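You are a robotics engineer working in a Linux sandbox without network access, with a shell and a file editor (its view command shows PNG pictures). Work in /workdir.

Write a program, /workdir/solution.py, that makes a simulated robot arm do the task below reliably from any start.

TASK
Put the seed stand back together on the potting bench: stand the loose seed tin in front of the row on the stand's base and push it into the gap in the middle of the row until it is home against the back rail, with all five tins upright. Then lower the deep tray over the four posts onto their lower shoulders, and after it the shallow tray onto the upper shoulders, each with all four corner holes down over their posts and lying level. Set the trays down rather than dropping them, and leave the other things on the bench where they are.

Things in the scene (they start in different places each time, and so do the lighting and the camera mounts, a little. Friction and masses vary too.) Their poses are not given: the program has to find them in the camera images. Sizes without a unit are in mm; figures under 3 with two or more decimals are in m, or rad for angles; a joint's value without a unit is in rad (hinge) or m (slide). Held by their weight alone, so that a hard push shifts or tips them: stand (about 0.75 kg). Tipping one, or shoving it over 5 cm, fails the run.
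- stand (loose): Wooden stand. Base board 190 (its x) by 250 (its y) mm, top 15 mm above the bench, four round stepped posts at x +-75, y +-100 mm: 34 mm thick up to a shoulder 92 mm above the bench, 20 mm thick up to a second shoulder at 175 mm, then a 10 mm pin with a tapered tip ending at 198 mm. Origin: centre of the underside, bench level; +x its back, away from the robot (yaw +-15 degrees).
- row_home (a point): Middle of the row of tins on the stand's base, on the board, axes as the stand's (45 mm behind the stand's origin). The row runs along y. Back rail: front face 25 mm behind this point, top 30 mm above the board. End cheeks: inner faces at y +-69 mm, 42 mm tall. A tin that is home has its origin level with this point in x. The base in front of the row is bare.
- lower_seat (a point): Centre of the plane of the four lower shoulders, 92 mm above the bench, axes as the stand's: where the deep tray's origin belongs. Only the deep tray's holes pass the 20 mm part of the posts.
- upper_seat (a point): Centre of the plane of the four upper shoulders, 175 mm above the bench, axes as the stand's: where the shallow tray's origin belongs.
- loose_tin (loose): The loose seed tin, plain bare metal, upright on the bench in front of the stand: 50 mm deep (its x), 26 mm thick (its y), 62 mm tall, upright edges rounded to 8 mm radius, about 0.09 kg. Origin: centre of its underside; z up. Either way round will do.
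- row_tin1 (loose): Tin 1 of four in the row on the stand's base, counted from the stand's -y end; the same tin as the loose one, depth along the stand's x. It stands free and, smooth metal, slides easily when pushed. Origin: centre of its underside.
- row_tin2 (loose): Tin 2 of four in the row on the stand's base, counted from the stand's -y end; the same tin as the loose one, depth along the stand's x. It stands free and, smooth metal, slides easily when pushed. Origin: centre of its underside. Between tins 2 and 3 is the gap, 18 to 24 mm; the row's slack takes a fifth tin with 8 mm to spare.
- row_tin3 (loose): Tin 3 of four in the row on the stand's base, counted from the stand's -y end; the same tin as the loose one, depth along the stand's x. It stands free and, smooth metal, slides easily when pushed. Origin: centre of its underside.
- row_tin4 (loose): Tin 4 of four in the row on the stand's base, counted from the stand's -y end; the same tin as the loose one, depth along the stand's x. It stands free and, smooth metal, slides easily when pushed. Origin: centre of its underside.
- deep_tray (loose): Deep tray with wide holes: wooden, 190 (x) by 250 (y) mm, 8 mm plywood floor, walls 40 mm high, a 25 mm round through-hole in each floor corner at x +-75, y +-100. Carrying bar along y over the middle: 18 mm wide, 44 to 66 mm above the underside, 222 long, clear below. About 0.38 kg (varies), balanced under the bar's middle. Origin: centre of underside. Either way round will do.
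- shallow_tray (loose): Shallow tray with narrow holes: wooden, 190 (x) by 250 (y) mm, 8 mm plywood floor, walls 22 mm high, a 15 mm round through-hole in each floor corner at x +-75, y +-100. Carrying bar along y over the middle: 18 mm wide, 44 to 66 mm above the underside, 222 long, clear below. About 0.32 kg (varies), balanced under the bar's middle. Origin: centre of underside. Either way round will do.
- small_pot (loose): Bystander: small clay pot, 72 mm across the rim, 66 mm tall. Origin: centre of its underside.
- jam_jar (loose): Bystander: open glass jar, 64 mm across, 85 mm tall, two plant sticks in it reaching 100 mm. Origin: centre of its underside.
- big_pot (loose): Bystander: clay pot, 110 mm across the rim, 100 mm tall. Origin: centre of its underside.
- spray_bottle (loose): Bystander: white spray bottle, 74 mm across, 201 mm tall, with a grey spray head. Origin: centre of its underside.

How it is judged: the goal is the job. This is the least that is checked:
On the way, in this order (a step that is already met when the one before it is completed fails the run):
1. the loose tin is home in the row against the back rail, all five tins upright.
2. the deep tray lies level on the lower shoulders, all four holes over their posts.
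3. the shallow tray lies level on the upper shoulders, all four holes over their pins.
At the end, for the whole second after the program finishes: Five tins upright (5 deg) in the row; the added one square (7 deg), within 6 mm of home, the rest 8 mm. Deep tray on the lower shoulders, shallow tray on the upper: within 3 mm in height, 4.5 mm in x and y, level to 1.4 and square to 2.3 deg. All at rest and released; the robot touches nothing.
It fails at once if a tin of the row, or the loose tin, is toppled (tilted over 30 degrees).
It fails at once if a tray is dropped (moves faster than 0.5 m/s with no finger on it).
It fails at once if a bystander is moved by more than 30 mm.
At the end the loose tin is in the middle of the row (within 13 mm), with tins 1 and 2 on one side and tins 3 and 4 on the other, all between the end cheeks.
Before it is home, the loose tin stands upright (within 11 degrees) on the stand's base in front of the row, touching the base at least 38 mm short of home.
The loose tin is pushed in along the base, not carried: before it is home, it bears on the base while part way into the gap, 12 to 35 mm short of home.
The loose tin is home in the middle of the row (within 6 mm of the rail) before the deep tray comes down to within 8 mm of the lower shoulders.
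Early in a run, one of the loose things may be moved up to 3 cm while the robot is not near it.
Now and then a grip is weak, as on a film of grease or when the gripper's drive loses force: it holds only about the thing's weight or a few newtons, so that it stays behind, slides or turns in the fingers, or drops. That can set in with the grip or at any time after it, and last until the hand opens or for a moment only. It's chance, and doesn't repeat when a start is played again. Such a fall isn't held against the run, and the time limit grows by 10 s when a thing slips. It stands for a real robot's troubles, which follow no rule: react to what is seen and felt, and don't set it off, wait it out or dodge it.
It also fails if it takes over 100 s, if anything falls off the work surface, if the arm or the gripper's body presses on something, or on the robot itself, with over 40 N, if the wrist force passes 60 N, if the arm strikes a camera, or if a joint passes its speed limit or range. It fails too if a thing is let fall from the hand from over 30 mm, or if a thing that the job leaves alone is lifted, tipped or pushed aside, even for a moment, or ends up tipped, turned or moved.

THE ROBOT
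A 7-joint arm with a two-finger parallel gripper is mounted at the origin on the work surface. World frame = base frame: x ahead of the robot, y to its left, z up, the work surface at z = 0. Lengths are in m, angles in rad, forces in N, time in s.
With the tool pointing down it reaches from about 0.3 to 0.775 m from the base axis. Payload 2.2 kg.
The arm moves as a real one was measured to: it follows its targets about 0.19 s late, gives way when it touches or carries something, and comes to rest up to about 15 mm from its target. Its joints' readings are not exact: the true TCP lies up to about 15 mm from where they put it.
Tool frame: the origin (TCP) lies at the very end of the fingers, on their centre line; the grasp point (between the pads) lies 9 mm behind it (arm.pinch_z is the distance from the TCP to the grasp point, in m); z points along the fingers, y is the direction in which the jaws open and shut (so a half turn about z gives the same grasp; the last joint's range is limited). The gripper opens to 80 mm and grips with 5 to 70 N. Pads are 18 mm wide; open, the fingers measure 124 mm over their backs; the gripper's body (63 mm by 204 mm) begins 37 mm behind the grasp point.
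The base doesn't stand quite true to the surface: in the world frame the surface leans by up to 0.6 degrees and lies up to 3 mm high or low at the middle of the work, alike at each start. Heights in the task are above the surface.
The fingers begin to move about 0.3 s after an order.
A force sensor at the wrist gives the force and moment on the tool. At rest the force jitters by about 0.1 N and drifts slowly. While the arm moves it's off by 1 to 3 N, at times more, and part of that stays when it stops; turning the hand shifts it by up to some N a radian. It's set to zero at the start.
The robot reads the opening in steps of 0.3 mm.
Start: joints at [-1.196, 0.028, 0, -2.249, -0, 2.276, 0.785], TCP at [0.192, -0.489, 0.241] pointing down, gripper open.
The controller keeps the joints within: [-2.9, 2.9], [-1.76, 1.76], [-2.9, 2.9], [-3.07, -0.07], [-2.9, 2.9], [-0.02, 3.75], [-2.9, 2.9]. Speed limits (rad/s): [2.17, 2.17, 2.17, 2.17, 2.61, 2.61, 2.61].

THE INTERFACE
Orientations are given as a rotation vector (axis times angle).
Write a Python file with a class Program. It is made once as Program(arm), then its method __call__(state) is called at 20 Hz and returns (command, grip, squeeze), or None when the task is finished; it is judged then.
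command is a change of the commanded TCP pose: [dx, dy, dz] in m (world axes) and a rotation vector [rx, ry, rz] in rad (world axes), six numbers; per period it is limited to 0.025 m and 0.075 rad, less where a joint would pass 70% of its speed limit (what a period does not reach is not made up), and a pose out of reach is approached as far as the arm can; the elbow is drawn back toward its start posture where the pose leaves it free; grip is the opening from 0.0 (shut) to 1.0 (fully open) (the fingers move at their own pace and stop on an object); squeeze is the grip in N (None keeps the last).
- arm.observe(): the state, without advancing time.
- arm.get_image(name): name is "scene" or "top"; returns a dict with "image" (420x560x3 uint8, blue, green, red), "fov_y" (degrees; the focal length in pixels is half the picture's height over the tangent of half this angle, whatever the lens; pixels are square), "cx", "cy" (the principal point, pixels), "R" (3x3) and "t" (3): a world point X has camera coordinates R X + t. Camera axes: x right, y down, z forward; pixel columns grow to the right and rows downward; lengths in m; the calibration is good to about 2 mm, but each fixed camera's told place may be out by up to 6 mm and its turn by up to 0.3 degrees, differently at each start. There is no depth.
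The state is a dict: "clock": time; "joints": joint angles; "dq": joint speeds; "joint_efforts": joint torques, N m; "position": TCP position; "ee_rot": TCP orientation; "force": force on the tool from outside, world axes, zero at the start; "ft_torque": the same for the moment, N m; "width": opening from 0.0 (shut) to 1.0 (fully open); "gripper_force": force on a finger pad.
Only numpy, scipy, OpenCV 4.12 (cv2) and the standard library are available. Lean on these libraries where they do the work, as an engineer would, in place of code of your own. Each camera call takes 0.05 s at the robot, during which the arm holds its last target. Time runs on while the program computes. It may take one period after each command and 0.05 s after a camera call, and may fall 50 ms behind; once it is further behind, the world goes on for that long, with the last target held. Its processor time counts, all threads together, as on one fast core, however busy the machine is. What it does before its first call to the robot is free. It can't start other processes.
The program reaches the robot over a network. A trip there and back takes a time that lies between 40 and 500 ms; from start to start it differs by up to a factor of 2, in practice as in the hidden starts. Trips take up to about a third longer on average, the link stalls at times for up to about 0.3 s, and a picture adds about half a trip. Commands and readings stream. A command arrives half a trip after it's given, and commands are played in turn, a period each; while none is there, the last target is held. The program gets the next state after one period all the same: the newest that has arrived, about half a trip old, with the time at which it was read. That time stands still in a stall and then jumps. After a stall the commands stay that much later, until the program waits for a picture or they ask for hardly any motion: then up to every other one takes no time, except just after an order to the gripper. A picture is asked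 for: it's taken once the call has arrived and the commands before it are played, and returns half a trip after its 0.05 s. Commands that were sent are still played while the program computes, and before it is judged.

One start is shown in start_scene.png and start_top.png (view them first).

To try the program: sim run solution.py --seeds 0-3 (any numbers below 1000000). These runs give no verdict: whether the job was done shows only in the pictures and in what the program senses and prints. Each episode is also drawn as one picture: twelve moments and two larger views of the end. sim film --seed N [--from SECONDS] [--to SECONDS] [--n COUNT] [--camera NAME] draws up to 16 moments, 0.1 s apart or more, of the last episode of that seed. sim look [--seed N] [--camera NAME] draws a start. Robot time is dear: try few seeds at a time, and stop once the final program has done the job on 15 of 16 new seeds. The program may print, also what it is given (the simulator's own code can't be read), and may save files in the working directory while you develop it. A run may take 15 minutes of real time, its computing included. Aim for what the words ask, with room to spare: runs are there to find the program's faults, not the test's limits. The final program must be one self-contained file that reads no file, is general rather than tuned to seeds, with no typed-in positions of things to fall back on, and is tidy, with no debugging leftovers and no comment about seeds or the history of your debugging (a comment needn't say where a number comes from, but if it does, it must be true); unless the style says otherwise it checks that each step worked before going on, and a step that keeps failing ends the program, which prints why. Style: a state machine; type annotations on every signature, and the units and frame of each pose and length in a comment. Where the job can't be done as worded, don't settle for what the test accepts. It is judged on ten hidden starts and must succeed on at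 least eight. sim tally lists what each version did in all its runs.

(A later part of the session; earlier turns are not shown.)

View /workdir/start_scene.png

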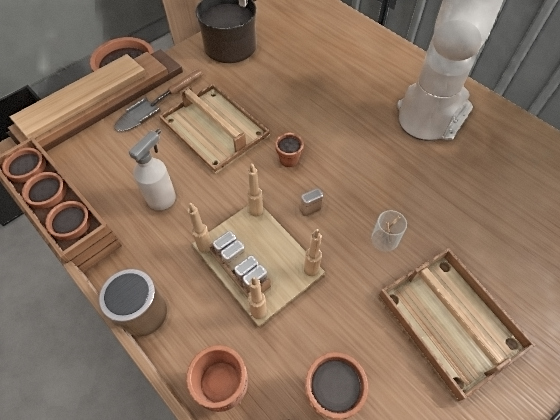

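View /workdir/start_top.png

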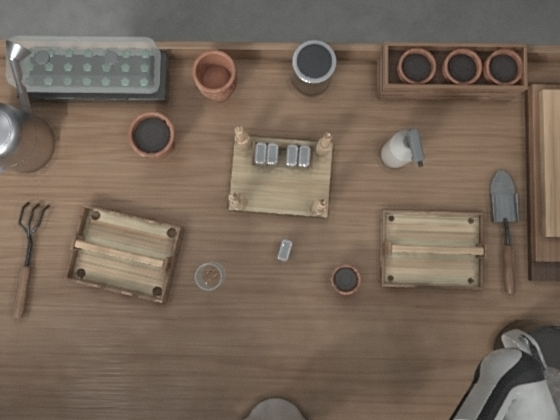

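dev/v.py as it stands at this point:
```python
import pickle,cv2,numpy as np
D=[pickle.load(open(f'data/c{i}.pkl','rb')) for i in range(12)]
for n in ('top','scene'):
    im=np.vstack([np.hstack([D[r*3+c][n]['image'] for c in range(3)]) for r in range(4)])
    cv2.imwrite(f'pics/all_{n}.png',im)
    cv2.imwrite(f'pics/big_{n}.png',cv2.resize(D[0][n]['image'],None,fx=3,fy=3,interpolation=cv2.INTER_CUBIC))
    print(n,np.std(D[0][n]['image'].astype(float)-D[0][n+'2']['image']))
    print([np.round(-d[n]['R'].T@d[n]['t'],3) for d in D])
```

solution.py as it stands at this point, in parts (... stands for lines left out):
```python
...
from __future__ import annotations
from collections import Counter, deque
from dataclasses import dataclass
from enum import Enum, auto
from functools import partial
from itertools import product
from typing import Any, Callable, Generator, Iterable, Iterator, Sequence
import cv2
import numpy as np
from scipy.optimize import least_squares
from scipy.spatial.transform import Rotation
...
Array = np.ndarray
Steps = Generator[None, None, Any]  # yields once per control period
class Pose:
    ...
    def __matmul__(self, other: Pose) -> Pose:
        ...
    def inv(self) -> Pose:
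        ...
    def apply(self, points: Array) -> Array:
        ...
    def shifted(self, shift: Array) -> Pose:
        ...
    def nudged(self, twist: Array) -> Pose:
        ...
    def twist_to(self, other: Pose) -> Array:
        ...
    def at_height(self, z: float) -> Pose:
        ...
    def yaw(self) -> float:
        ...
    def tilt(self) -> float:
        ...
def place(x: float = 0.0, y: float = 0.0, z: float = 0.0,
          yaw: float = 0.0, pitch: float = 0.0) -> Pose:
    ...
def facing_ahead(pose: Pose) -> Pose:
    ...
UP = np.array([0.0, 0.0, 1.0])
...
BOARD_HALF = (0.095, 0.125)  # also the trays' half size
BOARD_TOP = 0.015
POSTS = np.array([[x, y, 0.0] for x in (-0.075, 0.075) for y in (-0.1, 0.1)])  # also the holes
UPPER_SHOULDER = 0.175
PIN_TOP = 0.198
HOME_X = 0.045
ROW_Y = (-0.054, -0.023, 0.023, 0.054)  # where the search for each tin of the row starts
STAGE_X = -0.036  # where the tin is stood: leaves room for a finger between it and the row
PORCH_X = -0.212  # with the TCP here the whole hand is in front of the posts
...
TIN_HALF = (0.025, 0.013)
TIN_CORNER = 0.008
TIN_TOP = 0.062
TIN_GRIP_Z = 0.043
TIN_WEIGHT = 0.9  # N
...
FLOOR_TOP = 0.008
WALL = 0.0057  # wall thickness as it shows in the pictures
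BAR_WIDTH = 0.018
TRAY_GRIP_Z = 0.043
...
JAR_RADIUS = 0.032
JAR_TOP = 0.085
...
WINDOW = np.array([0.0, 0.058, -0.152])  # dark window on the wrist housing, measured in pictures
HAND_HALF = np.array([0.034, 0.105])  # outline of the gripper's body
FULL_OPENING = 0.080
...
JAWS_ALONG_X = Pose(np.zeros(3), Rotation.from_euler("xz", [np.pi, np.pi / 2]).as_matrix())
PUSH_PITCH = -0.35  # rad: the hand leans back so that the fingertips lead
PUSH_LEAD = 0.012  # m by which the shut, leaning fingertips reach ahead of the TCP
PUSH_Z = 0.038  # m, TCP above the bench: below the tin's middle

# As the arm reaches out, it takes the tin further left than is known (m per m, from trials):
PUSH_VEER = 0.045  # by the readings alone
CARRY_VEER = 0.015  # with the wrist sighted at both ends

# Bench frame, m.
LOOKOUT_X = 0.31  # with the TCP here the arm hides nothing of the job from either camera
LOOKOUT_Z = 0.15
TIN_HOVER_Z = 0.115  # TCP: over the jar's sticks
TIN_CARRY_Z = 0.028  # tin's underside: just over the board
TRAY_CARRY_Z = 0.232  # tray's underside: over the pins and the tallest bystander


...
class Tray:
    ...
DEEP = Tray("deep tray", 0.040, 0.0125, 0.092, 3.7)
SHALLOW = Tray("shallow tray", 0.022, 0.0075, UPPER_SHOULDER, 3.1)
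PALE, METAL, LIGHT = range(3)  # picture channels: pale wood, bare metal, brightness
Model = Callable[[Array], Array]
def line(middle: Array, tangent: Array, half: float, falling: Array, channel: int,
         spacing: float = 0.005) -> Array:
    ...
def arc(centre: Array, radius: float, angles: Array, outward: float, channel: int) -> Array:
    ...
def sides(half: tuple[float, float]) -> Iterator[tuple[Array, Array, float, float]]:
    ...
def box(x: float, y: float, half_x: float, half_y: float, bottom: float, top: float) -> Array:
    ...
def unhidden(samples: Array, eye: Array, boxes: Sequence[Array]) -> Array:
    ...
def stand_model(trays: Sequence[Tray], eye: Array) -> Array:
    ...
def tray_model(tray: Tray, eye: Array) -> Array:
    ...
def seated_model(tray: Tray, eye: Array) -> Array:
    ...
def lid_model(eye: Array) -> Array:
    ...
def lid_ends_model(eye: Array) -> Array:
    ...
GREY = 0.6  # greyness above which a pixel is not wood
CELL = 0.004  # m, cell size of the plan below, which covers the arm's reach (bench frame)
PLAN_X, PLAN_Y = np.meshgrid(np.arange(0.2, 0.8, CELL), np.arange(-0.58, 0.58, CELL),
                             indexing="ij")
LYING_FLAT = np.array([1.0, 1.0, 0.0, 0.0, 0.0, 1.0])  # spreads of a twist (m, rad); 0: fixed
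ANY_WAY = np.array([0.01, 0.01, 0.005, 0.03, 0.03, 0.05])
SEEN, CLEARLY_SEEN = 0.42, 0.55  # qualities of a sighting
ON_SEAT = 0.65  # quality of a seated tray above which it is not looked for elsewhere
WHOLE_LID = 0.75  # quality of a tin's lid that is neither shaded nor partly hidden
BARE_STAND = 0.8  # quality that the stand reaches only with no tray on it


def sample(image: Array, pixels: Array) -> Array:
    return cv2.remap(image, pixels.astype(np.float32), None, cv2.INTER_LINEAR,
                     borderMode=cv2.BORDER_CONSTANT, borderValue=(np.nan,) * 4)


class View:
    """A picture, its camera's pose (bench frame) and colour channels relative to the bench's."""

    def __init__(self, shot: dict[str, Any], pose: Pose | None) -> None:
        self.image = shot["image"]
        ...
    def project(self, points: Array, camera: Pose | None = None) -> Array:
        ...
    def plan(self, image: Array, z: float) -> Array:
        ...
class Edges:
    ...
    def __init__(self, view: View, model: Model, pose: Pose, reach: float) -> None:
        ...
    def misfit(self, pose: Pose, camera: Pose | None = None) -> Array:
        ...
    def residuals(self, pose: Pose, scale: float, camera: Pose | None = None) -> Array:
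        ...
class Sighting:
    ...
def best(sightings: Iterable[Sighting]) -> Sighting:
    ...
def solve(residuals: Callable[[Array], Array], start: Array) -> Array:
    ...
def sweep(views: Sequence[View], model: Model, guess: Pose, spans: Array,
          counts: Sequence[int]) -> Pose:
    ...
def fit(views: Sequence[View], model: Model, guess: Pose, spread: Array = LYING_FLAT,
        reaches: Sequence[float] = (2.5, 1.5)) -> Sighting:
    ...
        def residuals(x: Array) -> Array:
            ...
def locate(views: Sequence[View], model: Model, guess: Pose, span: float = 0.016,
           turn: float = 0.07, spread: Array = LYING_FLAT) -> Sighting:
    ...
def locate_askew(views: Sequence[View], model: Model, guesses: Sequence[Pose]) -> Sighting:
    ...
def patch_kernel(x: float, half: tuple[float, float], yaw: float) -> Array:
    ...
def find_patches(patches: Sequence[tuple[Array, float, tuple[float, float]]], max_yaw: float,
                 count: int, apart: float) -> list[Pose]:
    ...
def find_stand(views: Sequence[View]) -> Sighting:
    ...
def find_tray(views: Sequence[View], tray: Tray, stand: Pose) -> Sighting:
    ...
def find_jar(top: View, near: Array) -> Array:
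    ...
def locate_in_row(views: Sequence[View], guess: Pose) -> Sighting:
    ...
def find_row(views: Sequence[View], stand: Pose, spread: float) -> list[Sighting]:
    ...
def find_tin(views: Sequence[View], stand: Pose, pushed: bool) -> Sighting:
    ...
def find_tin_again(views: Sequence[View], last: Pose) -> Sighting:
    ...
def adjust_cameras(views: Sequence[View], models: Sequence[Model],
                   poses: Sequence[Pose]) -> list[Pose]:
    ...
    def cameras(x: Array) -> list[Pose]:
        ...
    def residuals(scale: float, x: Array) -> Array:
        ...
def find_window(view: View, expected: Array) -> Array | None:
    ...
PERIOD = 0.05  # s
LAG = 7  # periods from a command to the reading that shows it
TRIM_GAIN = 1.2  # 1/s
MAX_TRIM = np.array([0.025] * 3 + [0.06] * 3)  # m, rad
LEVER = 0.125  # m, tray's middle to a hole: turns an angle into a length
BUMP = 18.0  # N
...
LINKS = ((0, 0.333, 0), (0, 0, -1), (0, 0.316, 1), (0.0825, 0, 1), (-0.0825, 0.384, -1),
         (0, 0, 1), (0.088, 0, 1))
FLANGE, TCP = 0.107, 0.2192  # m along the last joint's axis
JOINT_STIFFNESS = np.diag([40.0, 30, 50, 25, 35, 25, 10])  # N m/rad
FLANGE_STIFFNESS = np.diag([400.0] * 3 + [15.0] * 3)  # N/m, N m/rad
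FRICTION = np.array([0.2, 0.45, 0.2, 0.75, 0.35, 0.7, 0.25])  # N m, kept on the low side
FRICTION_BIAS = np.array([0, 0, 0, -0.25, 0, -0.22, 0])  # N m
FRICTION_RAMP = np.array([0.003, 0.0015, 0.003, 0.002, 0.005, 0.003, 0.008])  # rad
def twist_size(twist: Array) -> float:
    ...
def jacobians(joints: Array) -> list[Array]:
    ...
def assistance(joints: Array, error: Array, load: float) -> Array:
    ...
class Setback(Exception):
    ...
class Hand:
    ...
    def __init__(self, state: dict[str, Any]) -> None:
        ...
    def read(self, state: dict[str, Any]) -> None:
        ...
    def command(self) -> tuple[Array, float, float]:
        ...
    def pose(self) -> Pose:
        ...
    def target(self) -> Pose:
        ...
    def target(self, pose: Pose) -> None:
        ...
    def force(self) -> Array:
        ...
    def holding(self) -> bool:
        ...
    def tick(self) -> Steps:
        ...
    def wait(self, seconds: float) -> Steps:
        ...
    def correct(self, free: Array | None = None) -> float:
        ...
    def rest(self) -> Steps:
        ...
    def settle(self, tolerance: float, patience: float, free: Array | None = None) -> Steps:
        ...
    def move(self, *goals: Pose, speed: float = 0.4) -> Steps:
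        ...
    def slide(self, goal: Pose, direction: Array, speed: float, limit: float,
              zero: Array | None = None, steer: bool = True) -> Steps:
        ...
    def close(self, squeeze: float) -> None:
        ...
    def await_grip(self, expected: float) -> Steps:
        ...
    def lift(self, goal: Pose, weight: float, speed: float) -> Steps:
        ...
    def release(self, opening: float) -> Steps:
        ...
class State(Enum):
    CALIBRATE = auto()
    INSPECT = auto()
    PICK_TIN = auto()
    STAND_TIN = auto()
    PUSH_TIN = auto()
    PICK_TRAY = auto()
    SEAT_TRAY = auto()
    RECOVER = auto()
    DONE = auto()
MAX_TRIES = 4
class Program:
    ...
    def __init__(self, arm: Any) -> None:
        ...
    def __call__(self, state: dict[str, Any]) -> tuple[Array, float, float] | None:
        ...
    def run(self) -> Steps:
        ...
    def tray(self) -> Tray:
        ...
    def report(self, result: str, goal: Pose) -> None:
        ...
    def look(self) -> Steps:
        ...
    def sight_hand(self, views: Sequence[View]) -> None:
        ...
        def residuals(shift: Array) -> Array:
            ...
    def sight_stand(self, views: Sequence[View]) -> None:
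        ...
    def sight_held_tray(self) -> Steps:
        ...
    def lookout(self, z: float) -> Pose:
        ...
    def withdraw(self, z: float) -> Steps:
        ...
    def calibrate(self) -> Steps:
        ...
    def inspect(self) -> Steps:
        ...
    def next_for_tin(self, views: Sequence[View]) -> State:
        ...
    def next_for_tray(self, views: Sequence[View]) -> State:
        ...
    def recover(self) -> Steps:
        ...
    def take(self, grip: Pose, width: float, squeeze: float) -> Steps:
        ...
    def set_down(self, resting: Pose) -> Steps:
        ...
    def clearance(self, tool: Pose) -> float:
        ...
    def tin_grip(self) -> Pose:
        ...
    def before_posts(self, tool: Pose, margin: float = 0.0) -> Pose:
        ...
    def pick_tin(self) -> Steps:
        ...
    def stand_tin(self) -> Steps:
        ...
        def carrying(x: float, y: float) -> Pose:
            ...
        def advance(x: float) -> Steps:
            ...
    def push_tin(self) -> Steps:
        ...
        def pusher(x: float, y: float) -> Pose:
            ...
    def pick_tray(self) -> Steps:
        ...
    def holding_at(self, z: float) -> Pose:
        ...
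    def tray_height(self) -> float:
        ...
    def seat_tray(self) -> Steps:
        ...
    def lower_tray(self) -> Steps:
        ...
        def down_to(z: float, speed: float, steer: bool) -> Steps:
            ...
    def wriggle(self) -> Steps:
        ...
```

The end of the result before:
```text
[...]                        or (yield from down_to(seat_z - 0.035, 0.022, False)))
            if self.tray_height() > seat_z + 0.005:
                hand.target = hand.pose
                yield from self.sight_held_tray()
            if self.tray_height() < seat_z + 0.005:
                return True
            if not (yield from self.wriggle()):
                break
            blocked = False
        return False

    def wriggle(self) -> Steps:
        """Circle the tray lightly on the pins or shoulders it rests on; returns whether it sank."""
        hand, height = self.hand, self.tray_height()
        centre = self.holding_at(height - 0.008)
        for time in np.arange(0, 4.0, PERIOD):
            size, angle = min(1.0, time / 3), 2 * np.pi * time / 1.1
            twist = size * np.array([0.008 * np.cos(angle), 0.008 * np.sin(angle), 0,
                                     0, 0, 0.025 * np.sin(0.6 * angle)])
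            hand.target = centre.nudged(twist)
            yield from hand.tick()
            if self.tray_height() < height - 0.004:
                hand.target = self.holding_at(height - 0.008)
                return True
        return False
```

```bash
cd /workdir && python3 - <<'E'
s=open('solution.py').read()
a="LOOKOUT_X = 0.31  # with the TCP here the arm hides nothing of the job from either camera"
assert a in s
s=s.replace(a,"LOOKOUT_X = 0.31  # with the TCP here both cameras see the stand, the trays and the wrist")
open('solution.py','w').write(s)
E
md5sum solution.py; sim run solution.py --seeds 108-111
```

```text
c9e41ed8d1421c84ce322e346ca13c41  solution.py
seed 108: ran (64.05 s, 1.65 s of it while the program computed)
  peaks (forces smoothed over 0.04 s; joint_speed as a share of its limit): {'wrist_N': 6.96, 'joint_speed': 0.6}
  printed:
    28.2 s: the tin is home; off by [-0.7 -1.3  0. ] mm, turned -2.2 deg, tilted 0.0 deg.
    46.7 s: the deep tray is seated; off by [-0.4 -2.  -0.7] mm, turned -0.6 deg, tilted 0.4 deg.
    62.7 s: the shallow tray is seated; off by [-0.3 -1.7  0.2] mm, turned -0.1 deg, tilted 0.4 deg.
    The stand is back together.
seed 109: ran (76.37 s, 1.97 s of it while the program computed)
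  peaks (forces smoothed over 0.04 s; joint_speed as a share of its limit): {'wrist_N': 6.91, 'joint_speed': 0.58}
  printed:
    29.0 s: the tin is home; off by [-0.2 -0.9  0. ] mm, turned -2.2 deg, tilted 0.0 deg.
    48.5 s: the deep tray is seated; off by [-1.5 -1.4 -1.6] mm, turned -0.7 deg, tilted 0.4 deg.
    53.7 s, SEAT_TRAY: the grip went weak.
    75.0 s: the shallow tray is seated; off by [-0.9 -0.7 -1.9] mm, turned -0.1 deg, tilted 0.4 deg.
    The stand is back together.
seed 110: ran (66.88 s, 2.84 s of it while the program computed)
  peaks (forces smoothed over 0.04 s; joint_speed as a share of its limit): {'wrist_N': 6.1, 'joint_speed': 0.6}
  printed:
    29.5 s: the tin is home; off by [-0.3 -0.7  0. ] mm, turned -0.8 deg, tilted 0.0 deg.
    48.7 s: the deep tray is seated; off by [-1.2 -0.9 -0.5] mm, turned -0.5 deg, tilted 0.3 deg.
    65.5 s: the shallow tray is seated; off by [-1.1 -1.8 -1.8] mm, turned 0.1 deg, tilted 0.2 deg.
    The stand is back together.
seed 111: stopped at 44.98 s: the program stopped with an error, or used up its computing time (44.98 s, 1.34 s of it while the program computed)
  peaks (forces smoothed over 0.04 s; joint_speed as a share of its limit): {'wrist_N': 5.55, 'joint_speed': 0.56}
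  printed:
    Traceback (most recent call last):
      File "/workdir/solution.py", line 827, in __call__
        next(self.steps)
        ~~~~^^^^^^^^^^^^
      File "/workdir/solution.py", line 848, in run
        state = yield from handlers[state]()
                ^^^^^^^^^^^^^^^^^^^^^^^^^^^^
      File "/workdir/solution.py", line 952, in inspect
        self.sight_stand(views)
        ~~~~~~~~~~~~~~~~^^^^^^^
      File "/workdir/solution.py", line 905, in sight_stand
        covered = locate(views, partial(stand_model, (DEEP,)), self.stand)
      File "/workdir/solution.py", line 398, in locate
        return fit(views, model, sweep(views, model, guess, spans, (count, count, 9)), spread)
                                 ~~~~~^^^^^^^^^^^^^^^^^^^^^^^^^^^^^^^^^^^^^^^^^^^^^^^
      File "/workdir/solution.py", line 366, in sweep
        edges = Edges(view, model, guess, 14)
      File "/workdir/solution.py", line 320, in __init__
        profile = sample(view.channels, across)[rows, :, channel]
                  ~~~~~~^^^^^^^^^^^^^^^^^^^^^^^
      File "/workdir/solution.py", line 269, in sample
        return cv2.remap(image, pixels.astype(np.float32), None, cv2.INTER_LINEAR,
               ~~~~~~~~~^^^^^^^^^^^^^^^^^^^^^^^^^^^^^^^^^^^^^^^^^^^^^^^^^^^^^^^^^^
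    cv2.error: OpenCV(4.12.0) /io/opencv/modules/imgproc/src/imgwarp.cpp:1703: error: (-215:Assertion failed) !_map1.empty() in function 'remap'
    
    28.1 s: the tin is home; off by [-0.6 -0.6  0. ] mm, turned -3.2 deg, tilted 0.0 deg.
seed 108 drawn, picture: /workdir/pics/film_64_108.png
seed 109 drawn, picture: /workdir/pics/film_64_109.png
seed 110 drawn, picture: /workdir/pics/film_64_110.png
seed 111 drawn, picture: /workdir/pics/film_64_111.png
4 run
```

```bash
cd /workdir && python3 - <<'E'
s=open('solution.py').read()
def rep(a,b):
    global s
    assert s.count(a)==1,a
    s=s.replace(a,b)
rep('''def sample(image: Array, pixels: Array) -> Array:
''','''def sample(image: Array, pixels: Array) -> Array:
    """The image's values at a grid of pixels; NaN outside the picture."""
    if pixels.size == 0:
        return np.empty(pixels.shape[:2] + image.shape[2:])
''')
rep('''        edges = Edges(view, model, guess, 14)
''','''        edges = Edges(view, model, guess, 14)
        if not edges.visible.any():
            continue
''')
open('solution.py','w').write(s)
E
cat > dev/t28.py <<'E'
exec(open('dev/ld.py').read())
import warnings; warnings.simplefilter('error')
L=looks(10); b,vs=[l for l in L if l[0]['state']=='inspect'][2]; st=Pose(*b['stand'])
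full=partial(stand_model,(DEEP,))
print('normal',locate(vs,full,st).quality)
for n in (0,1,2):
    m=lambda eye: full(eye)[:n] if eye[2]>1.1 else full(eye)
    g=locate(vs,m,st); print('top has',n,round(g.quality,2),f6(st.inv()@g.pose))
g=locate(vs,lambda eye: full(eye)[:0],st); print('none',g.quality,f6(st.inv()@g.pose))
rng=np.random.default_rng(0)
for k in range(150):   # wild guesses, some outside the pictures
    p=place(rng.uniform(-.2,1.3),rng.uniform(-1,1),rng.uniform(0,.3),rng.uniform(-3,3),rng.uniform(-.6,.6))
    for m in (full,partial(tray_model,DEEP),partial(seated_model,SHALLOW),lid_ends_model): locate(vs,m,p,.006,.03,ANY_WAY)
    for v in vs: find_window(v,p.p); find_jar(v,p.p)
    if k<8: locate_askew(vs,partial(tray_model,DEEP),[p]); find_tin(vs,p,True); find_tray(vs,SHALLOW,p)
for v in vs:      # the wrist's window at the picture's borders
    for u in np.r_[np.arange(-40,30,1.),np.arange(400,600,1.)]:
        for px in ((u,200),(280,u),(u,u)):
            find_window(v,v.pose.apply(np.r_[(np.array(px)-v.centre)/v.focal,1]*.8))
print('ok')
E
python3 dev/t28.py
```

```text
normal 0.9545454545454546
top has 0 0.99 [ 2.6  0.2  0.   0.   0.  -0.1]
top has 1 0.99 [ 2.6  0.2  0.   0.   0.  -0.1]
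top has 2 0.99 [ 2.6  0.2  0.   0.   0.  -0.1]
none 0.0 [-18.1 -13.5   0.    0.    0.   -4. ]
ok
Exception ignored in: <_io.FileIO name='data/r10.pkl' mode='rb' closefd=True>
Traceback (most recent call last):
  File "<string>", line 6, in looks
ResourceWarning: unclosed file <_io.BufferedReader name='data/r10.pkl'>
```

```bash
cd /workdir && cat > dev/t29.py <<'E'
exec(open('dev/ld.py').read())
full=partial(stand_model,(DEEP,))
for i in (0,1,2,4,10,11,12,13,14,15):
    L=[l for l in looks(i) if l[0]['state']=='inspect']; ref=None
    for b,vs in L:
        st=Pose(*b['stand']); bare=locate(vs,partial(stand_model,()),st)
        if bare.quality>=BARE_STAND: ref=bare.pose; continue
        g=locate(vs,full,ref); h=locate(vs[1:],full,ref)
        print(i,'%.0f bare %.2f'%(b['clock'],bare.quality),[int(Edges(v,full,ref,1.5).visible.sum()) for v in vs],'both %.2f'%g.quality,f6(ref.inv()@g.pose)[[0,1,5]],'%.1f'%(1e3*twist_size(ref.twist_to(g.pose))),'| scene %.2f'%h.quality,f6(ref.inv()@h.pose)[[0,1,5]],'%.1f'%(1e3*twist_size(ref.twist_to(h.pose))))
E
python3 dev/t29.py
```

```text
0 52 bare 0.46 [48, 40] both 0.94 [-1.   1.4 -0.3] 1.8 | scene 0.85 [-2.7  1.9 -1.3] 4.3
0 63 bare 0.46 [48, 40] both 0.93 [-1.   1.7 -0.4] 2.1 | scene 0.85 [-2.7  2.1 -1.3] 4.4
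0 83 bare 0.37 [48, 40] both 0.92 [-1.   1.6 -0.3] 1.9 | scene 0.85 [-2.7  2.  -1.3] 4.4
1 54 bare 0.65 [48, 40] both 0.88 [-0.4  2.1  0. ] 2.1 | scene 0.82 [-0.2  2.   0.2] 2.0
1 69 bare 0.52 [48, 40] both 0.89 [-0.4  1.9  0. ] 2.0 | scene 0.82 [0.2 1.9 0.3] 2.0
2 75 bare 0.65 [48, 84] both 0.94 [0.2 0.2 0.1] 0.3 | scene 0.95 [1.  0.2 0.1] 1.0
2 91 bare 0.58 [48, 84] both 0.95 [0.2 0.2 0.1] 0.3 | scene 0.95 [1.  0.2 0.1] 1.0
4 80 bare 0.61 [48, 85] both 1.00 [-0.1  0.6 -0.1] 0.7 | scene 1.00 [-0.   0.6 -0.1] 0.6
10 48 bare 0.51 [48, 84] both 0.92 [-0.2  0.9 -0.1] 0.9 | scene 0.96 [-0.1  0.9 -0.1] 0.9
10 64 bare 0.51 [48, 84] both 0.94 [-0.2  0.9 -0.1] 1.0 | scene 0.95 [-0.1  0.9 -0.1] 1.0
11 48 bare 0.55 [48, 39] both 0.93 [-0.3  1.  -0.2] 1.1 | scene 1.00 [-0.4  1.  -0.3] 1.3
11 67 bare 0.57 [48, 39] both 0.94 [-0.2  1.  -0.2] 1.2 | scene 1.00 [-0.3  1.1 -0.3] 1.3
12 56 bare 0.57 [48, 85] both 0.87 [-0.4  0.4 -0.1] 0.6 | scene 0.95 [ 0.2  0.4 -0. ] 0.5
12 74 bare 0.54 [48, 85] both 0.91 [-0.5  0.4 -0.2] 0.7 | scene 0.96 [ 0.2  0.4 -0.1] 0.5
13 67 bare 0.53 [48, 85] both 0.92 [-0.2  1.6 -0.1] 1.7 | scene 0.93 [-0.1  1.6 -0.1] 1.7
13 84 bare 0.56 [48, 85] both 0.98 [-0.2  1.3 -0.1] 1.3 | scene 0.95 [-0.2  1.3 -0.1] 1.3
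14 26 bare 0.56 [48, 40] both 0.88 [-0.5  1.2 -0.1] 1.3 | scene 0.88 [1.4 1.6 0.8] 2.7
14 52 bare 0.52 [48, 40] both 0.98 [-0.7  0.2  0. ] 0.7 | scene 0.97 [-0.   0.2  0.2] 0.5
15 20 bare 0.39 [48, 40] both 1.00 [-0.3  0.   0. ] 0.3 | scene 1.00 [-0.   0.   0.1] 0.3
15 35 bare 0.41 [48, 40] both 0.97 [-0.2  0.5  0.1] 0.6 | scene 0.97 [1.2 0.7 0.7] 2.1
15 51 bare 0.45 [48, 40] both 0.97 [-0.2  0.8  0.2] 0.9 | scene 0.97 [1.6 0.8 0.9] 2.6
15 64 bare 0.42 [48, 40] both 0.98 [-0.3  0.5  0.2] 0.7 | scene 1.00 [1.2 0.7 0.7] 2.1
```

```bash
cd /workdir && python3 - <<'E'
s=open('solution.py').read()
def rep(a,b):
    global s
    assert s.count(a)==1,a
    s=s.replace(a,b)
rep('''        covered = locate(views, partial(stand_model, (DEEP,)), self.stand)
''','''        model = partial(stand_model, (DEEP,))
        if min(Edges(view, model, self.stand, 1.5).visible.sum() for view in views) < 20:
            return  # too little to go by
        covered = locate(views, model, self.stand)
''')
open('solution.py','w').write(s)
E
md5sum solution.py; sim run solution.py --seeds 111-115
```

```text
ee54330caef305fd7d32c6da33bf9a6a  solution.py
seed 111: ran (63.58 s, 1.79 s of it while the program computed)
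  peaks (forces smoothed over 0.04 s; joint_speed as a share of its limit): {'wrist_N': 5.93, 'joint_speed': 0.56}
  printed:
    28.6 s: the tin is home; off by [-0.6 -0.8  0. ] mm, turned -3.3 deg, tilted 0.0 deg.
    45.9 s: the deep tray is seated; off by [-1.1 -0.7  1.4] mm, turned -0.5 deg, tilted 0.3 deg.
    62.2 s: the shallow tray is seated; off by [ 0.4 -1.3  1.4] mm, turned -0.1 deg, tilted 0.4 deg.
    The stand is back together.
seed 112: ran (68.16 s, 1.82 s of it while the program computed)
  peaks (forces smoothed over 0.04 s; joint_speed as a share of its limit): {'wrist_N': 8.31, 'joint_speed': 0.66}
  printed:
    31.5 s: the tin is home; off by [-0.7  1.6  0. ] mm, turned 0.5 deg, tilted 0.0 deg.
    51.2 s: the deep tray is seated; off by [ 1.5 -0.8  0.2] mm, turned -0.2 deg, tilted 0.9 deg.
    66.8 s: the shallow tray is seated; off by [ 1.5 -0.8 -0.5] mm, turned -0.2 deg, tilted 0.4 deg.
    The stand is back together.
seed 113: ran (72.78 s, 2.59 s of it while the program computed)
  peaks (forces smoothed over 0.04 s; joint_speed as a share of its limit): {'wrist_N': 5.59, 'joint_speed': 0.56}
  printed:
    10.3 s, STAND_TIN: the grip went weak.
    38.0 s: the tin is home; off by [-0.6 -0.   0. ] mm, turned -0.1 deg, tilted 0.0 deg.
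    55.2 s: the deep tray is seated; off by [-0.7 -1.6 -0. ] mm, turned -0.3 deg, tilted 0.2 deg.
    71.4 s: the shallow tray is seated; off by [ 1.  -1.6  1.2] mm, turned -0.2 deg, tilted 0.4 deg.
    The stand is back together.
seed 114: ran (65.54 s, 1.8 s of it while the program computed)
  peaks (forces smoothed over 0.04 s; joint_speed as a share of its limit): {'wrist_N': 5.85, 'joint_speed': 0.59}
  printed:
    29.5 s: the tin is home; off by [-0.3 -1.9  0. ] mm, turned -0.2 deg, tilted 0.0 deg.
    47.1 s: the deep tray is seated; off by [-0.8 -0.8  0.8] mm, turned -0.5 deg, tilted 0.2 deg.
    64.1 s: the shallow tray is seated; off by [ 0.7 -0.9  1.1] mm, turned -0.3 deg, tilted 0.3 deg.
    The stand is back together.
seed 115: ran (75.2 s, 2.25 s of it while the program computed)
  peaks (forces smoothed over 0.04 s; joint_speed as a share of its limit): {'wrist_N': 4.95, 'joint_speed': 0.6}
  printed:
    29.1 s: the tin is home; off by [-0.6 -1.8  0. ] mm, turned -1.6 deg, tilted 0.0 deg.
    47.9 s: the deep tray is seated; off by [-1.9 -1.6 -0.6] mm, turned -0.4 deg, tilted 0.2 deg.
    53.1 s, SEAT_TRAY: the grip went weak.
    73.9 s: the shallow tray is seated; off by [-0.4 -1.5 -0.7] mm, turned -0.1 deg, tilted 0.4 deg.
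    The stand is back together.
seed 111 drawn, picture: /workdir/pics/film_69_111.png
seed 112 drawn, picture: /workdir/pics/film_69_112.png
seed 113 drawn, picture: /workdir/pics/film_69_113.png
seed 114 drawn, picture: /workdir/pics/film_69_114.png
seed 115 drawn, picture: /workdir/pics/film_69_115.png
5 run
```

```bash
cd /workdir && sim run solution.py --seeds 116-119
```

View /workdir/pics/film_69_113.png

```text
seed 116: ran (74.27 s, 1.78 s of it while the program computed)
  peaks (forces smoothed over 0.04 s; joint_speed as a share of its limit): {'wrist_N': 7.96, 'joint_speed': 0.61}
  printed:
    38.7 s: the tin is home; off by [-0.7 -2.9  0. ] mm, turned 1.6 deg, tilted 0.0 deg.
    57.1 s: the deep tray is seated; off by [-0.9 -1.9 -0.2] mm, turned -0.5 deg, tilted 0.1 deg.
    72.9 s: the shallow tray is seated; off by [-0.6 -3.  -0.7] mm, turned -0.6 deg, tilted 0.1 deg.
    The stand is back together.
seed 117: ran (62.82 s, 1.72 s of it while the program computed)
  peaks (forces smoothed over 0.04 s; joint_speed as a share of its limit): {'wrist_N': 6.53, 'joint_speed': 0.62}
  printed:
    27.9 s: the tin is home; off by [ 0.  -0.5  0. ] mm, turned -0.1 deg, tilted 0.0 deg.
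    46.1 s: the deep tray is seated; off by [ 0.3 -1.6 -0. ] mm, turned -0.4 deg, tilted 0.3 deg.
    61.4 s: the shallow tray is seated; off by [ 0.7 -0.8  0.7] mm, turned -0.5 deg, tilted 0.1 deg.
    The stand is back together.
seed 118: ran (63.46 s, 1.71 s of it while the program computed)
  peaks (forces smoothed over 0.04 s; joint_speed as a share of its limit): {'wrist_N': 5.85, 'joint_speed': 0.6}
  printed:
    28.3 s: the tin is home; off by [-0.7 -0.4  0. ] mm, turned -2.2 deg, tilted 0.0 deg.
    45.5 s: the deep tray is seated; off by [ 0.7 -1.7 -0.3] mm, turned -0.3 deg, tilted 0.3 deg.
    62.1 s: the shallow tray is seated; off by [-0.1 -1.2  0.4] mm, turned -0.2 deg, tilted 0.3 deg.
    The stand is back together.
seed 119: ran (78.09 s, 1.85 s of it while the program computed)
  peaks (forces smoothed over 0.04 s; joint_speed as a share of its limit): {'wrist_N': 5.84, 'joint_speed': 0.6}
  printed:
    10.2 s, STAND_TIN: the grip went weak.
    40.7 s: the tin is home; off by [-0.3  0.5  0. ] mm, turned -1.5 deg, tilted 0.0 deg.
    60.1 s: the deep tray is seated; off by [ 0.4 -1.6  0.3] mm, turned -0.6 deg, tilted 0.2 deg.
    76.7 s: the shallow tray is seated; off by [-0.5 -1.4  0.2] mm, turned 0.1 deg, tilted 0.3 deg.
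    The stand is back together.
seed 116 drawn, picture: /workdir/pics/film_73_116.png
seed 117 drawn, picture: /workdir/pics/film_73_117.png
seed 118 drawn, picture: /workdir/pics/film_73_118.png
seed 119 drawn, picture: /workdir/pics/film_73_119.png
4 run
```

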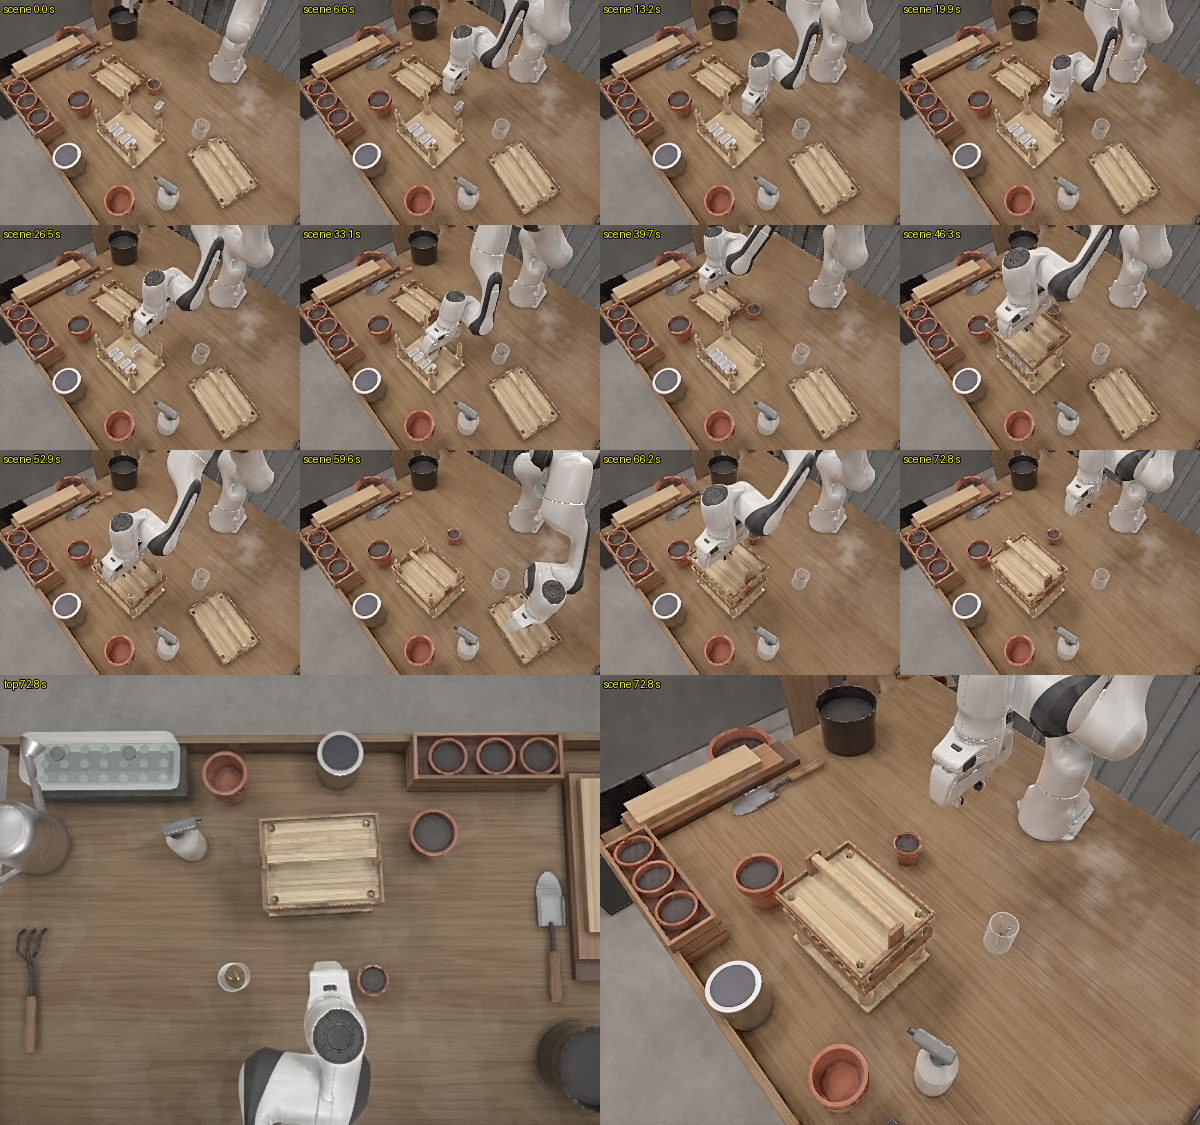

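```bash
cd /workdir && sim run solution.py --seeds 120-123
```

```text
seed 120: ran (67.27 s, 1.79 s of it while the program computed)
  peaks (forces smoothed over 0.04 s; joint_speed as a share of its limit): {'wrist_N': 6.51, 'joint_speed': 0.61}
  printed:
    30.3 s: the tin is home; off by [-0.6 -0.5  0. ] mm, turned -0.5 deg, tilted 0.0 deg.
    49.3 s: the deep tray is seated; off by [-0.9 -1.7 -0. ] mm, turned -0.4 deg, tilted 0.2 deg.
    65.8 s: the shallow tray is seated; off by [-0.6 -1.1  0.2] mm, turned -0.5 deg, tilted 0.3 deg.
    The stand is back together.
seed 121: ran (63.97 s, 1.82 s of it while the program computed)
  peaks (forces smoothed over 0.04 s; joint_speed as a share of its limit): {'wrist_N': 5.51, 'joint_speed': 0.58}
  printed:
    27.9 s: the tin is home; off by [-0.5 -1.7  0. ] mm, turned 0.1 deg, tilted 0.0 deg.
    46.0 s: the deep tray is seated; off by [-1.4 -1.4 -1.3] mm, turned -0.5 deg, tilted 0.7 deg.
    62.6 s: the shallow tray is seated; off by [ 0.7 -1.7 -0.3] mm, turned -0.0 deg, tilted 0.3 deg.
    The stand is back together.
seed 122: ran (76.41 s, 5.08 s of it while the program computed)
  peaks (forces smoothed over 0.04 s; joint_speed as a share of its limit): {'wrist_N': 5.79, 'joint_speed': 0.61}
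  printed:
    28.4 s: the tin is home; off by [-0.2 -2.4  0. ] mm, turned -0.1 deg, tilted 0.0 deg.
    33.6 s, SEAT_TRAY: the grip went weak.
    57.0 s: the deep tray is seated; off by [ 1.  -2.8 -2.1] mm, turned -0.3 deg, tilted 0.4 deg.
    75.1 s: the shallow tray is seated; off by [-0.1 -1.  -0.8] mm, turned -0.5 deg, tilted 0.2 deg.
    The stand is back together.
seed 123: ran (73.68 s, 3.88 s of it while the program computed)
  peaks (forces smoothed over 0.04 s; joint_speed as a share of its limit): {'wrist_N': 5.24, 'joint_speed': 0.61}
  printed:
    9.5 s, STAND_TIN: the grip went weak.
    37.0 s: the tin is home; off by [-0.3 -1.4  0. ] mm, turned -0.8 deg, tilted 0.0 deg.
    54.4 s: the deep tray is seated; off by [ 1.6 -1.2  0.4] mm, turned -0.2 deg, tilted 0.3 deg.
    72.3 s: the shallow tray is seated; off by [ 0.4 -0.9  0. ] mm, turned -0.2 deg, tilted 0.4 deg.
    The stand is back together.
seed 120 drawn, picture: /workdir/pics/film_77_120.png
seed 121 drawn, picture: /workdir/pics/film_77_121.png
seed 122 drawn, picture: /workdir/pics/film_77_122.png
seed 123 drawn, picture: /workdir/pics/film_77_123.png
4 run
```

```bash
cd /workdir && sim run solution.py --seeds 124-127; md5sum solution.py; sim tally
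```

```text
seed 124: ran (88.88 s, 2.46 s of it while the program computed)
  peaks (forces smoothed over 0.04 s; joint_speed as a share of its limit): {'wrist_N': 9.91, 'joint_speed': 0.61}
  printed:
    29.5 s: the tin is home; off by [-0.7 -1.8  0. ] mm, turned 0.1 deg, tilted 0.0 deg.
    35.6 s, SEAT_TRAY: the grip went weak.
    59.4 s: the deep tray is seated; off by [-0.3 -0.7  0.8] mm, turned -0.7 deg, tilted 0.1 deg.
    65.3 s, SEAT_TRAY: the grip went weak.
    87.5 s: the shallow tray is seated; off by [ 0.6 -1.   1.3] mm, turned -0.2 deg, tilted 0.2 deg.
    The stand is back together.
seed 125: ran (64.56 s, 1.68 s of it while the program computed)
  peaks (forces smoothed over 0.04 s; joint_speed as a share of its limit): {'wrist_N': 8.62, 'joint_speed': 0.6}
  printed:
    28.9 s: the tin is home; off by [-0.6 -0.5  0. ] mm, turned -2.5 deg, tilted 0.0 deg.
    47.2 s: the deep tray is seated; off by [ 1.1 -1.4  0.4] mm, turned -0.3 deg, tilted 0.4 deg.
    63.2 s: the shallow tray is seated; off by [ 0.6 -1.3  0.1] mm, turned -0.4 deg, tilted 0.6 deg.
    The stand is back together.
seed 126: ran (66.09 s, 1.88 s of it while the program computed)
  peaks (forces smoothed over 0.04 s; joint_speed as a share of its limit): {'wrist_N': 5.19, 'joint_speed': 0.64}
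  printed:
    31.0 s: the tin is home; off by [-0.8  1.6  0. ] mm, turned -1.2 deg, tilted 0.0 deg.
    48.6 s: the deep tray is seated; off by [-1.1 -1.9 -0.5] mm, turned -0.2 deg, tilted 0.2 deg.
    64.8 s: the shallow tray is seated; off by [ 0.3 -0.9  0.9] mm, turned -0.2 deg, tilted 0.4 deg.
    The stand is back together.
seed 127: ran (6.07 s, 2.0 s of it while the program computed)
  peaks (forces smoothed over 0.04 s; joint_speed as a share of its limit): {'wrist_N': 0.05, 'joint_speed': 0.0}
  printed:
    0.6 s, CALIBRATE: the cameras do not agree on the stand and the trays.
    1.9 s, CALIBRATE: the cameras do not agree on the stand and the trays.
    3.1 s, CALIBRATE: the cameras do not agree on the stand and the trays.
    4.3 s, CALIBRATE: the cameras do not agree on the stand and the trays.
    Giving up: CALIBRATE keeps failing; last trouble: the cameras do not agree on the stand and the trays.
seed 124 drawn, picture: /workdir/pics/film_81_124.png
seed 125 drawn, picture: /workdir/pics/film_81_125.png
seed 126 drawn, picture: /workdir/pics/film_81_126.png
seed 127 drawn, picture: /workdir/pics/film_81_127.png
4 run
ee54330caef305fd7d32c6da33bf9a6a  solution.py
versions 1-5: 17 runs
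version 6, dev/logged.py: 2 runs, on seeds 1-2; peak wrist force 6 N, highest fall 0 mm, largest shift of a thing to be left alone 0 mm
version 7, dev/logged.py: 3 runs, on seeds 3-5; peak wrist force 8 N, highest fall 0 mm, largest shift of a thing to be left alone 0 mm
version 8, dev/logged.py: 4 runs, on seeds 3-6; peak wrist force 6 N, highest fall 0 mm, largest shift of a thing to be left alone 0 mm
version 9, dev/logged.py: 4 runs, on seeds 6-9; peak wrist force 8 N, highest fall 0 mm, largest shift of a thing to be left alone 0 mm
version 10, dev/logged.py: 1 runs, on seeds 10; peak wrist force 13 N, highest fall 0 mm, largest shift of a thing to be left alone 0 mm
version 11, dev/logged.py: 1 runs, on seeds 11; peak wrist force 6 N, highest fall 0 mm, largest shift of a thing to be left alone 0 mm
version 12, solution.py: 4 runs, on seeds 100-103; peak wrist force 8 N, highest fall 0 mm, largest shift of a thing to be left alone 0 mm
version 13, dev/logged.py: 14 runs, on seeds 12-23,101-102; peak wrist force 2 N, highest fall 0 mm, largest shift of a thing to be left alone 0 mm
version 14, solution.py: 6 runs, on seeds 101-102,104-107; peak wrist force 8 N, highest fall 0 mm, largest shift of a thing to be left alone 0 mm
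version 15, dev/logged.py: 4 runs, on seeds 103-106; peak wrist force 6 N, highest fall 0 mm, largest shift of a thing to be left alone 0 mm
version 16, solution.py: 4 runs, on seeds 108-111; peak wrist force 7 N, highest fall 0 mm, largest shift of a thing to be left alone 0 mm
version 17, solution.py as it stands: 17 runs, on seeds 111-127; peak wrist force 10 N, highest fall 0 mm, largest shift of a thing to be left alone 0 mm
```

View /workdir/pics/film_81_127.png

```bash
cd /workdir && python3 - <<'E'
import cv2,glob,numpy as np
t=[]
for s in range(112,127):
    im=cv2.imread(sorted(glob.glob(f'pics/film_*_{s}.png'))[-1]); c=im[815:1045,745:995]
    c=cv2.resize(c,None,fx=1.3,fy=1.3,interpolation=2); cv2.putText(c,str(s),(4,20),0,.6,(0,255,255),2); t.append(c)
cv2.imwrite('pics/ends.png',np.vstack([np.hstack(t[i:i+5]) for i in (0,5,10)]))
E
```

View /workdir/pics/ends.png

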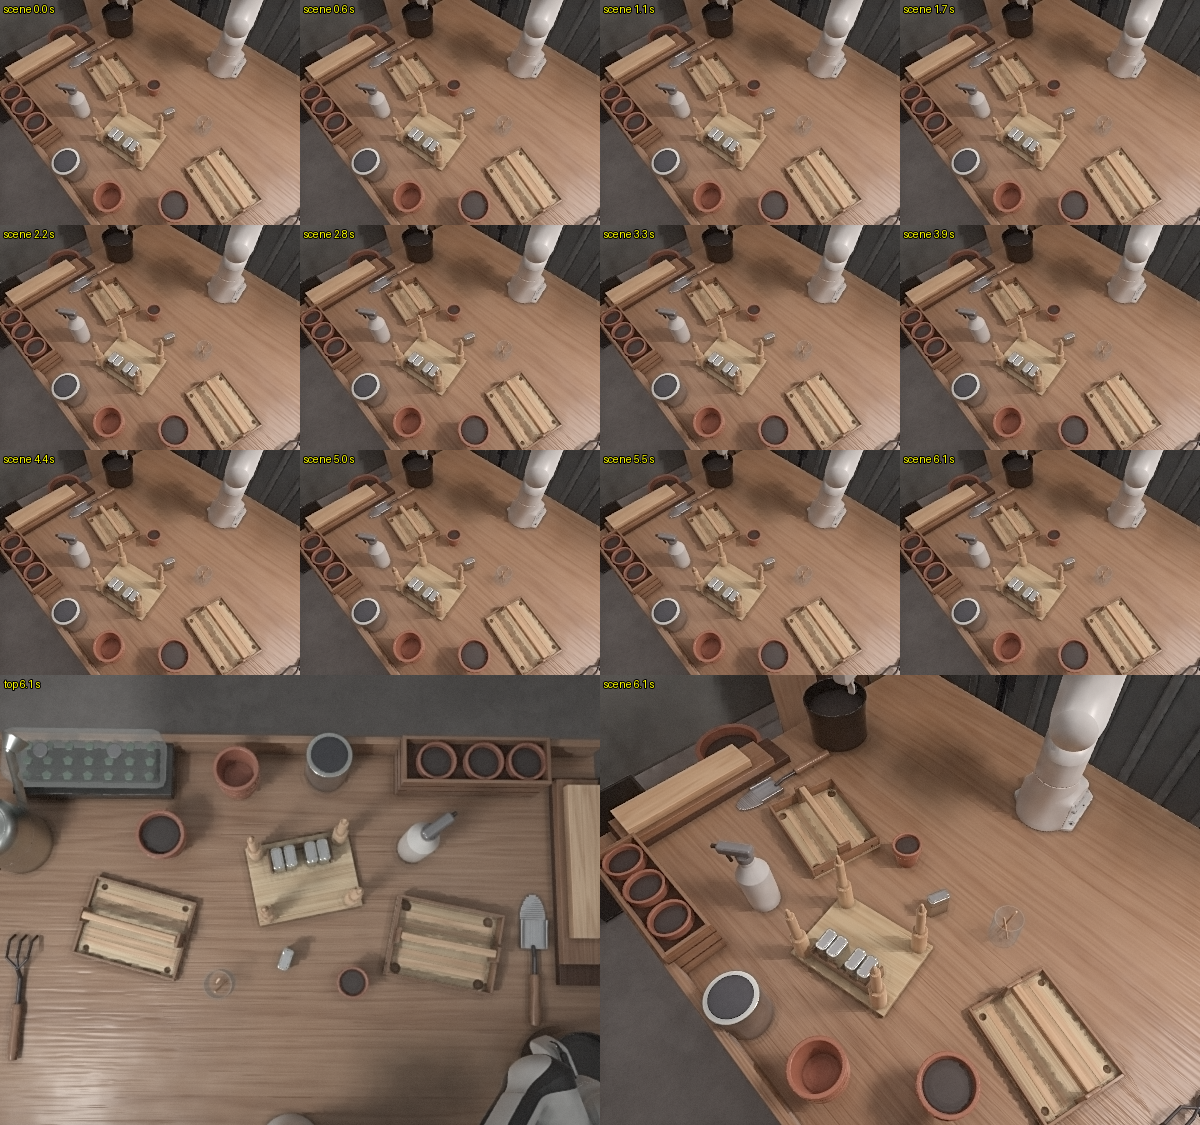

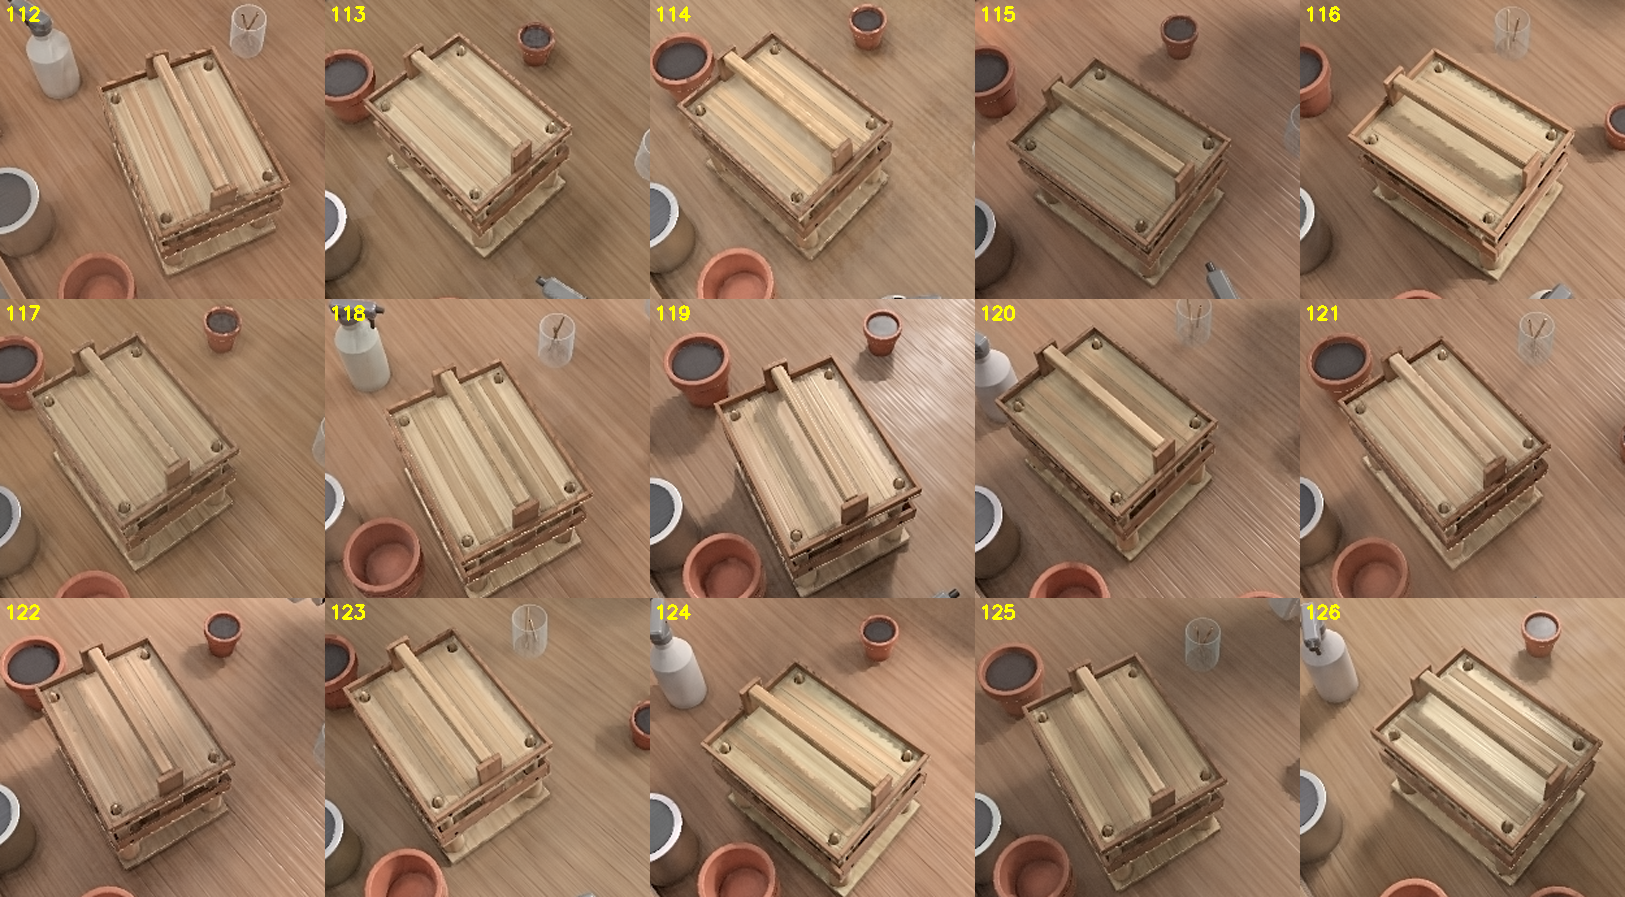

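```bash
cd /workdir && cat > dev/t30.py <<'E'
exec(open('dev/ld.py').read())
im=cv2.resize(cv2.imread('pics/film_81_127.png')[675:1125,:600],(560,420),interpolation=cv2.INTER_CUBIC)
for i in (0,3,6,9):
    d=pickle.load(open(f'data/c{i}.pkl','rb'))['top']; v=View(dict(d,image=im),None)
    st=find_stand([v]); print(i,'stand %.2f'%st.quality,f6(st.pose)[[0,1,5]],*['| %s %.2f %s'%(t.name,g.quality,f6(g.pose)[[0,1,5]]) for t in(DEEP,SHALLOW) for g in [find_tray([v],t,st.pose)]])
E
python3 dev/t30.py; md5sum solution.py; wc -l solution.py; grep -n -i -E "seed [0-9]|debug|open\(|pickle" solution.py
```

```text
0 stand 0.61 [613.4 -37.1  10.9] | deep tray 0.40 [501.8 349.6 -15.6] | shallow tray 0.50 [501.1 347.4 -15.6]
3 stand 0.53 [588.8  -2.6  12.7] | deep tray 0.48 [461.1 382.5 -13.9] | shallow tray 0.61 [463.1 385.2 -14.6]
6 stand 0.60 [614.  -36.   11.9] | deep tray 0.48 [491.3 352.  -14.7] | shallow tray 0.55 [ 463.3 -352.9  -10.9]
9 stand 0.62 [618.6 -28.8   9.9] | deep tray 0.53 [513.1 365.  -16.5] | shallow tray 0.67 [513.5 366.9 -16.7]
ee54330caef305fd7d32c6da33bf9a6a  solution.py
1236 solution.py
```

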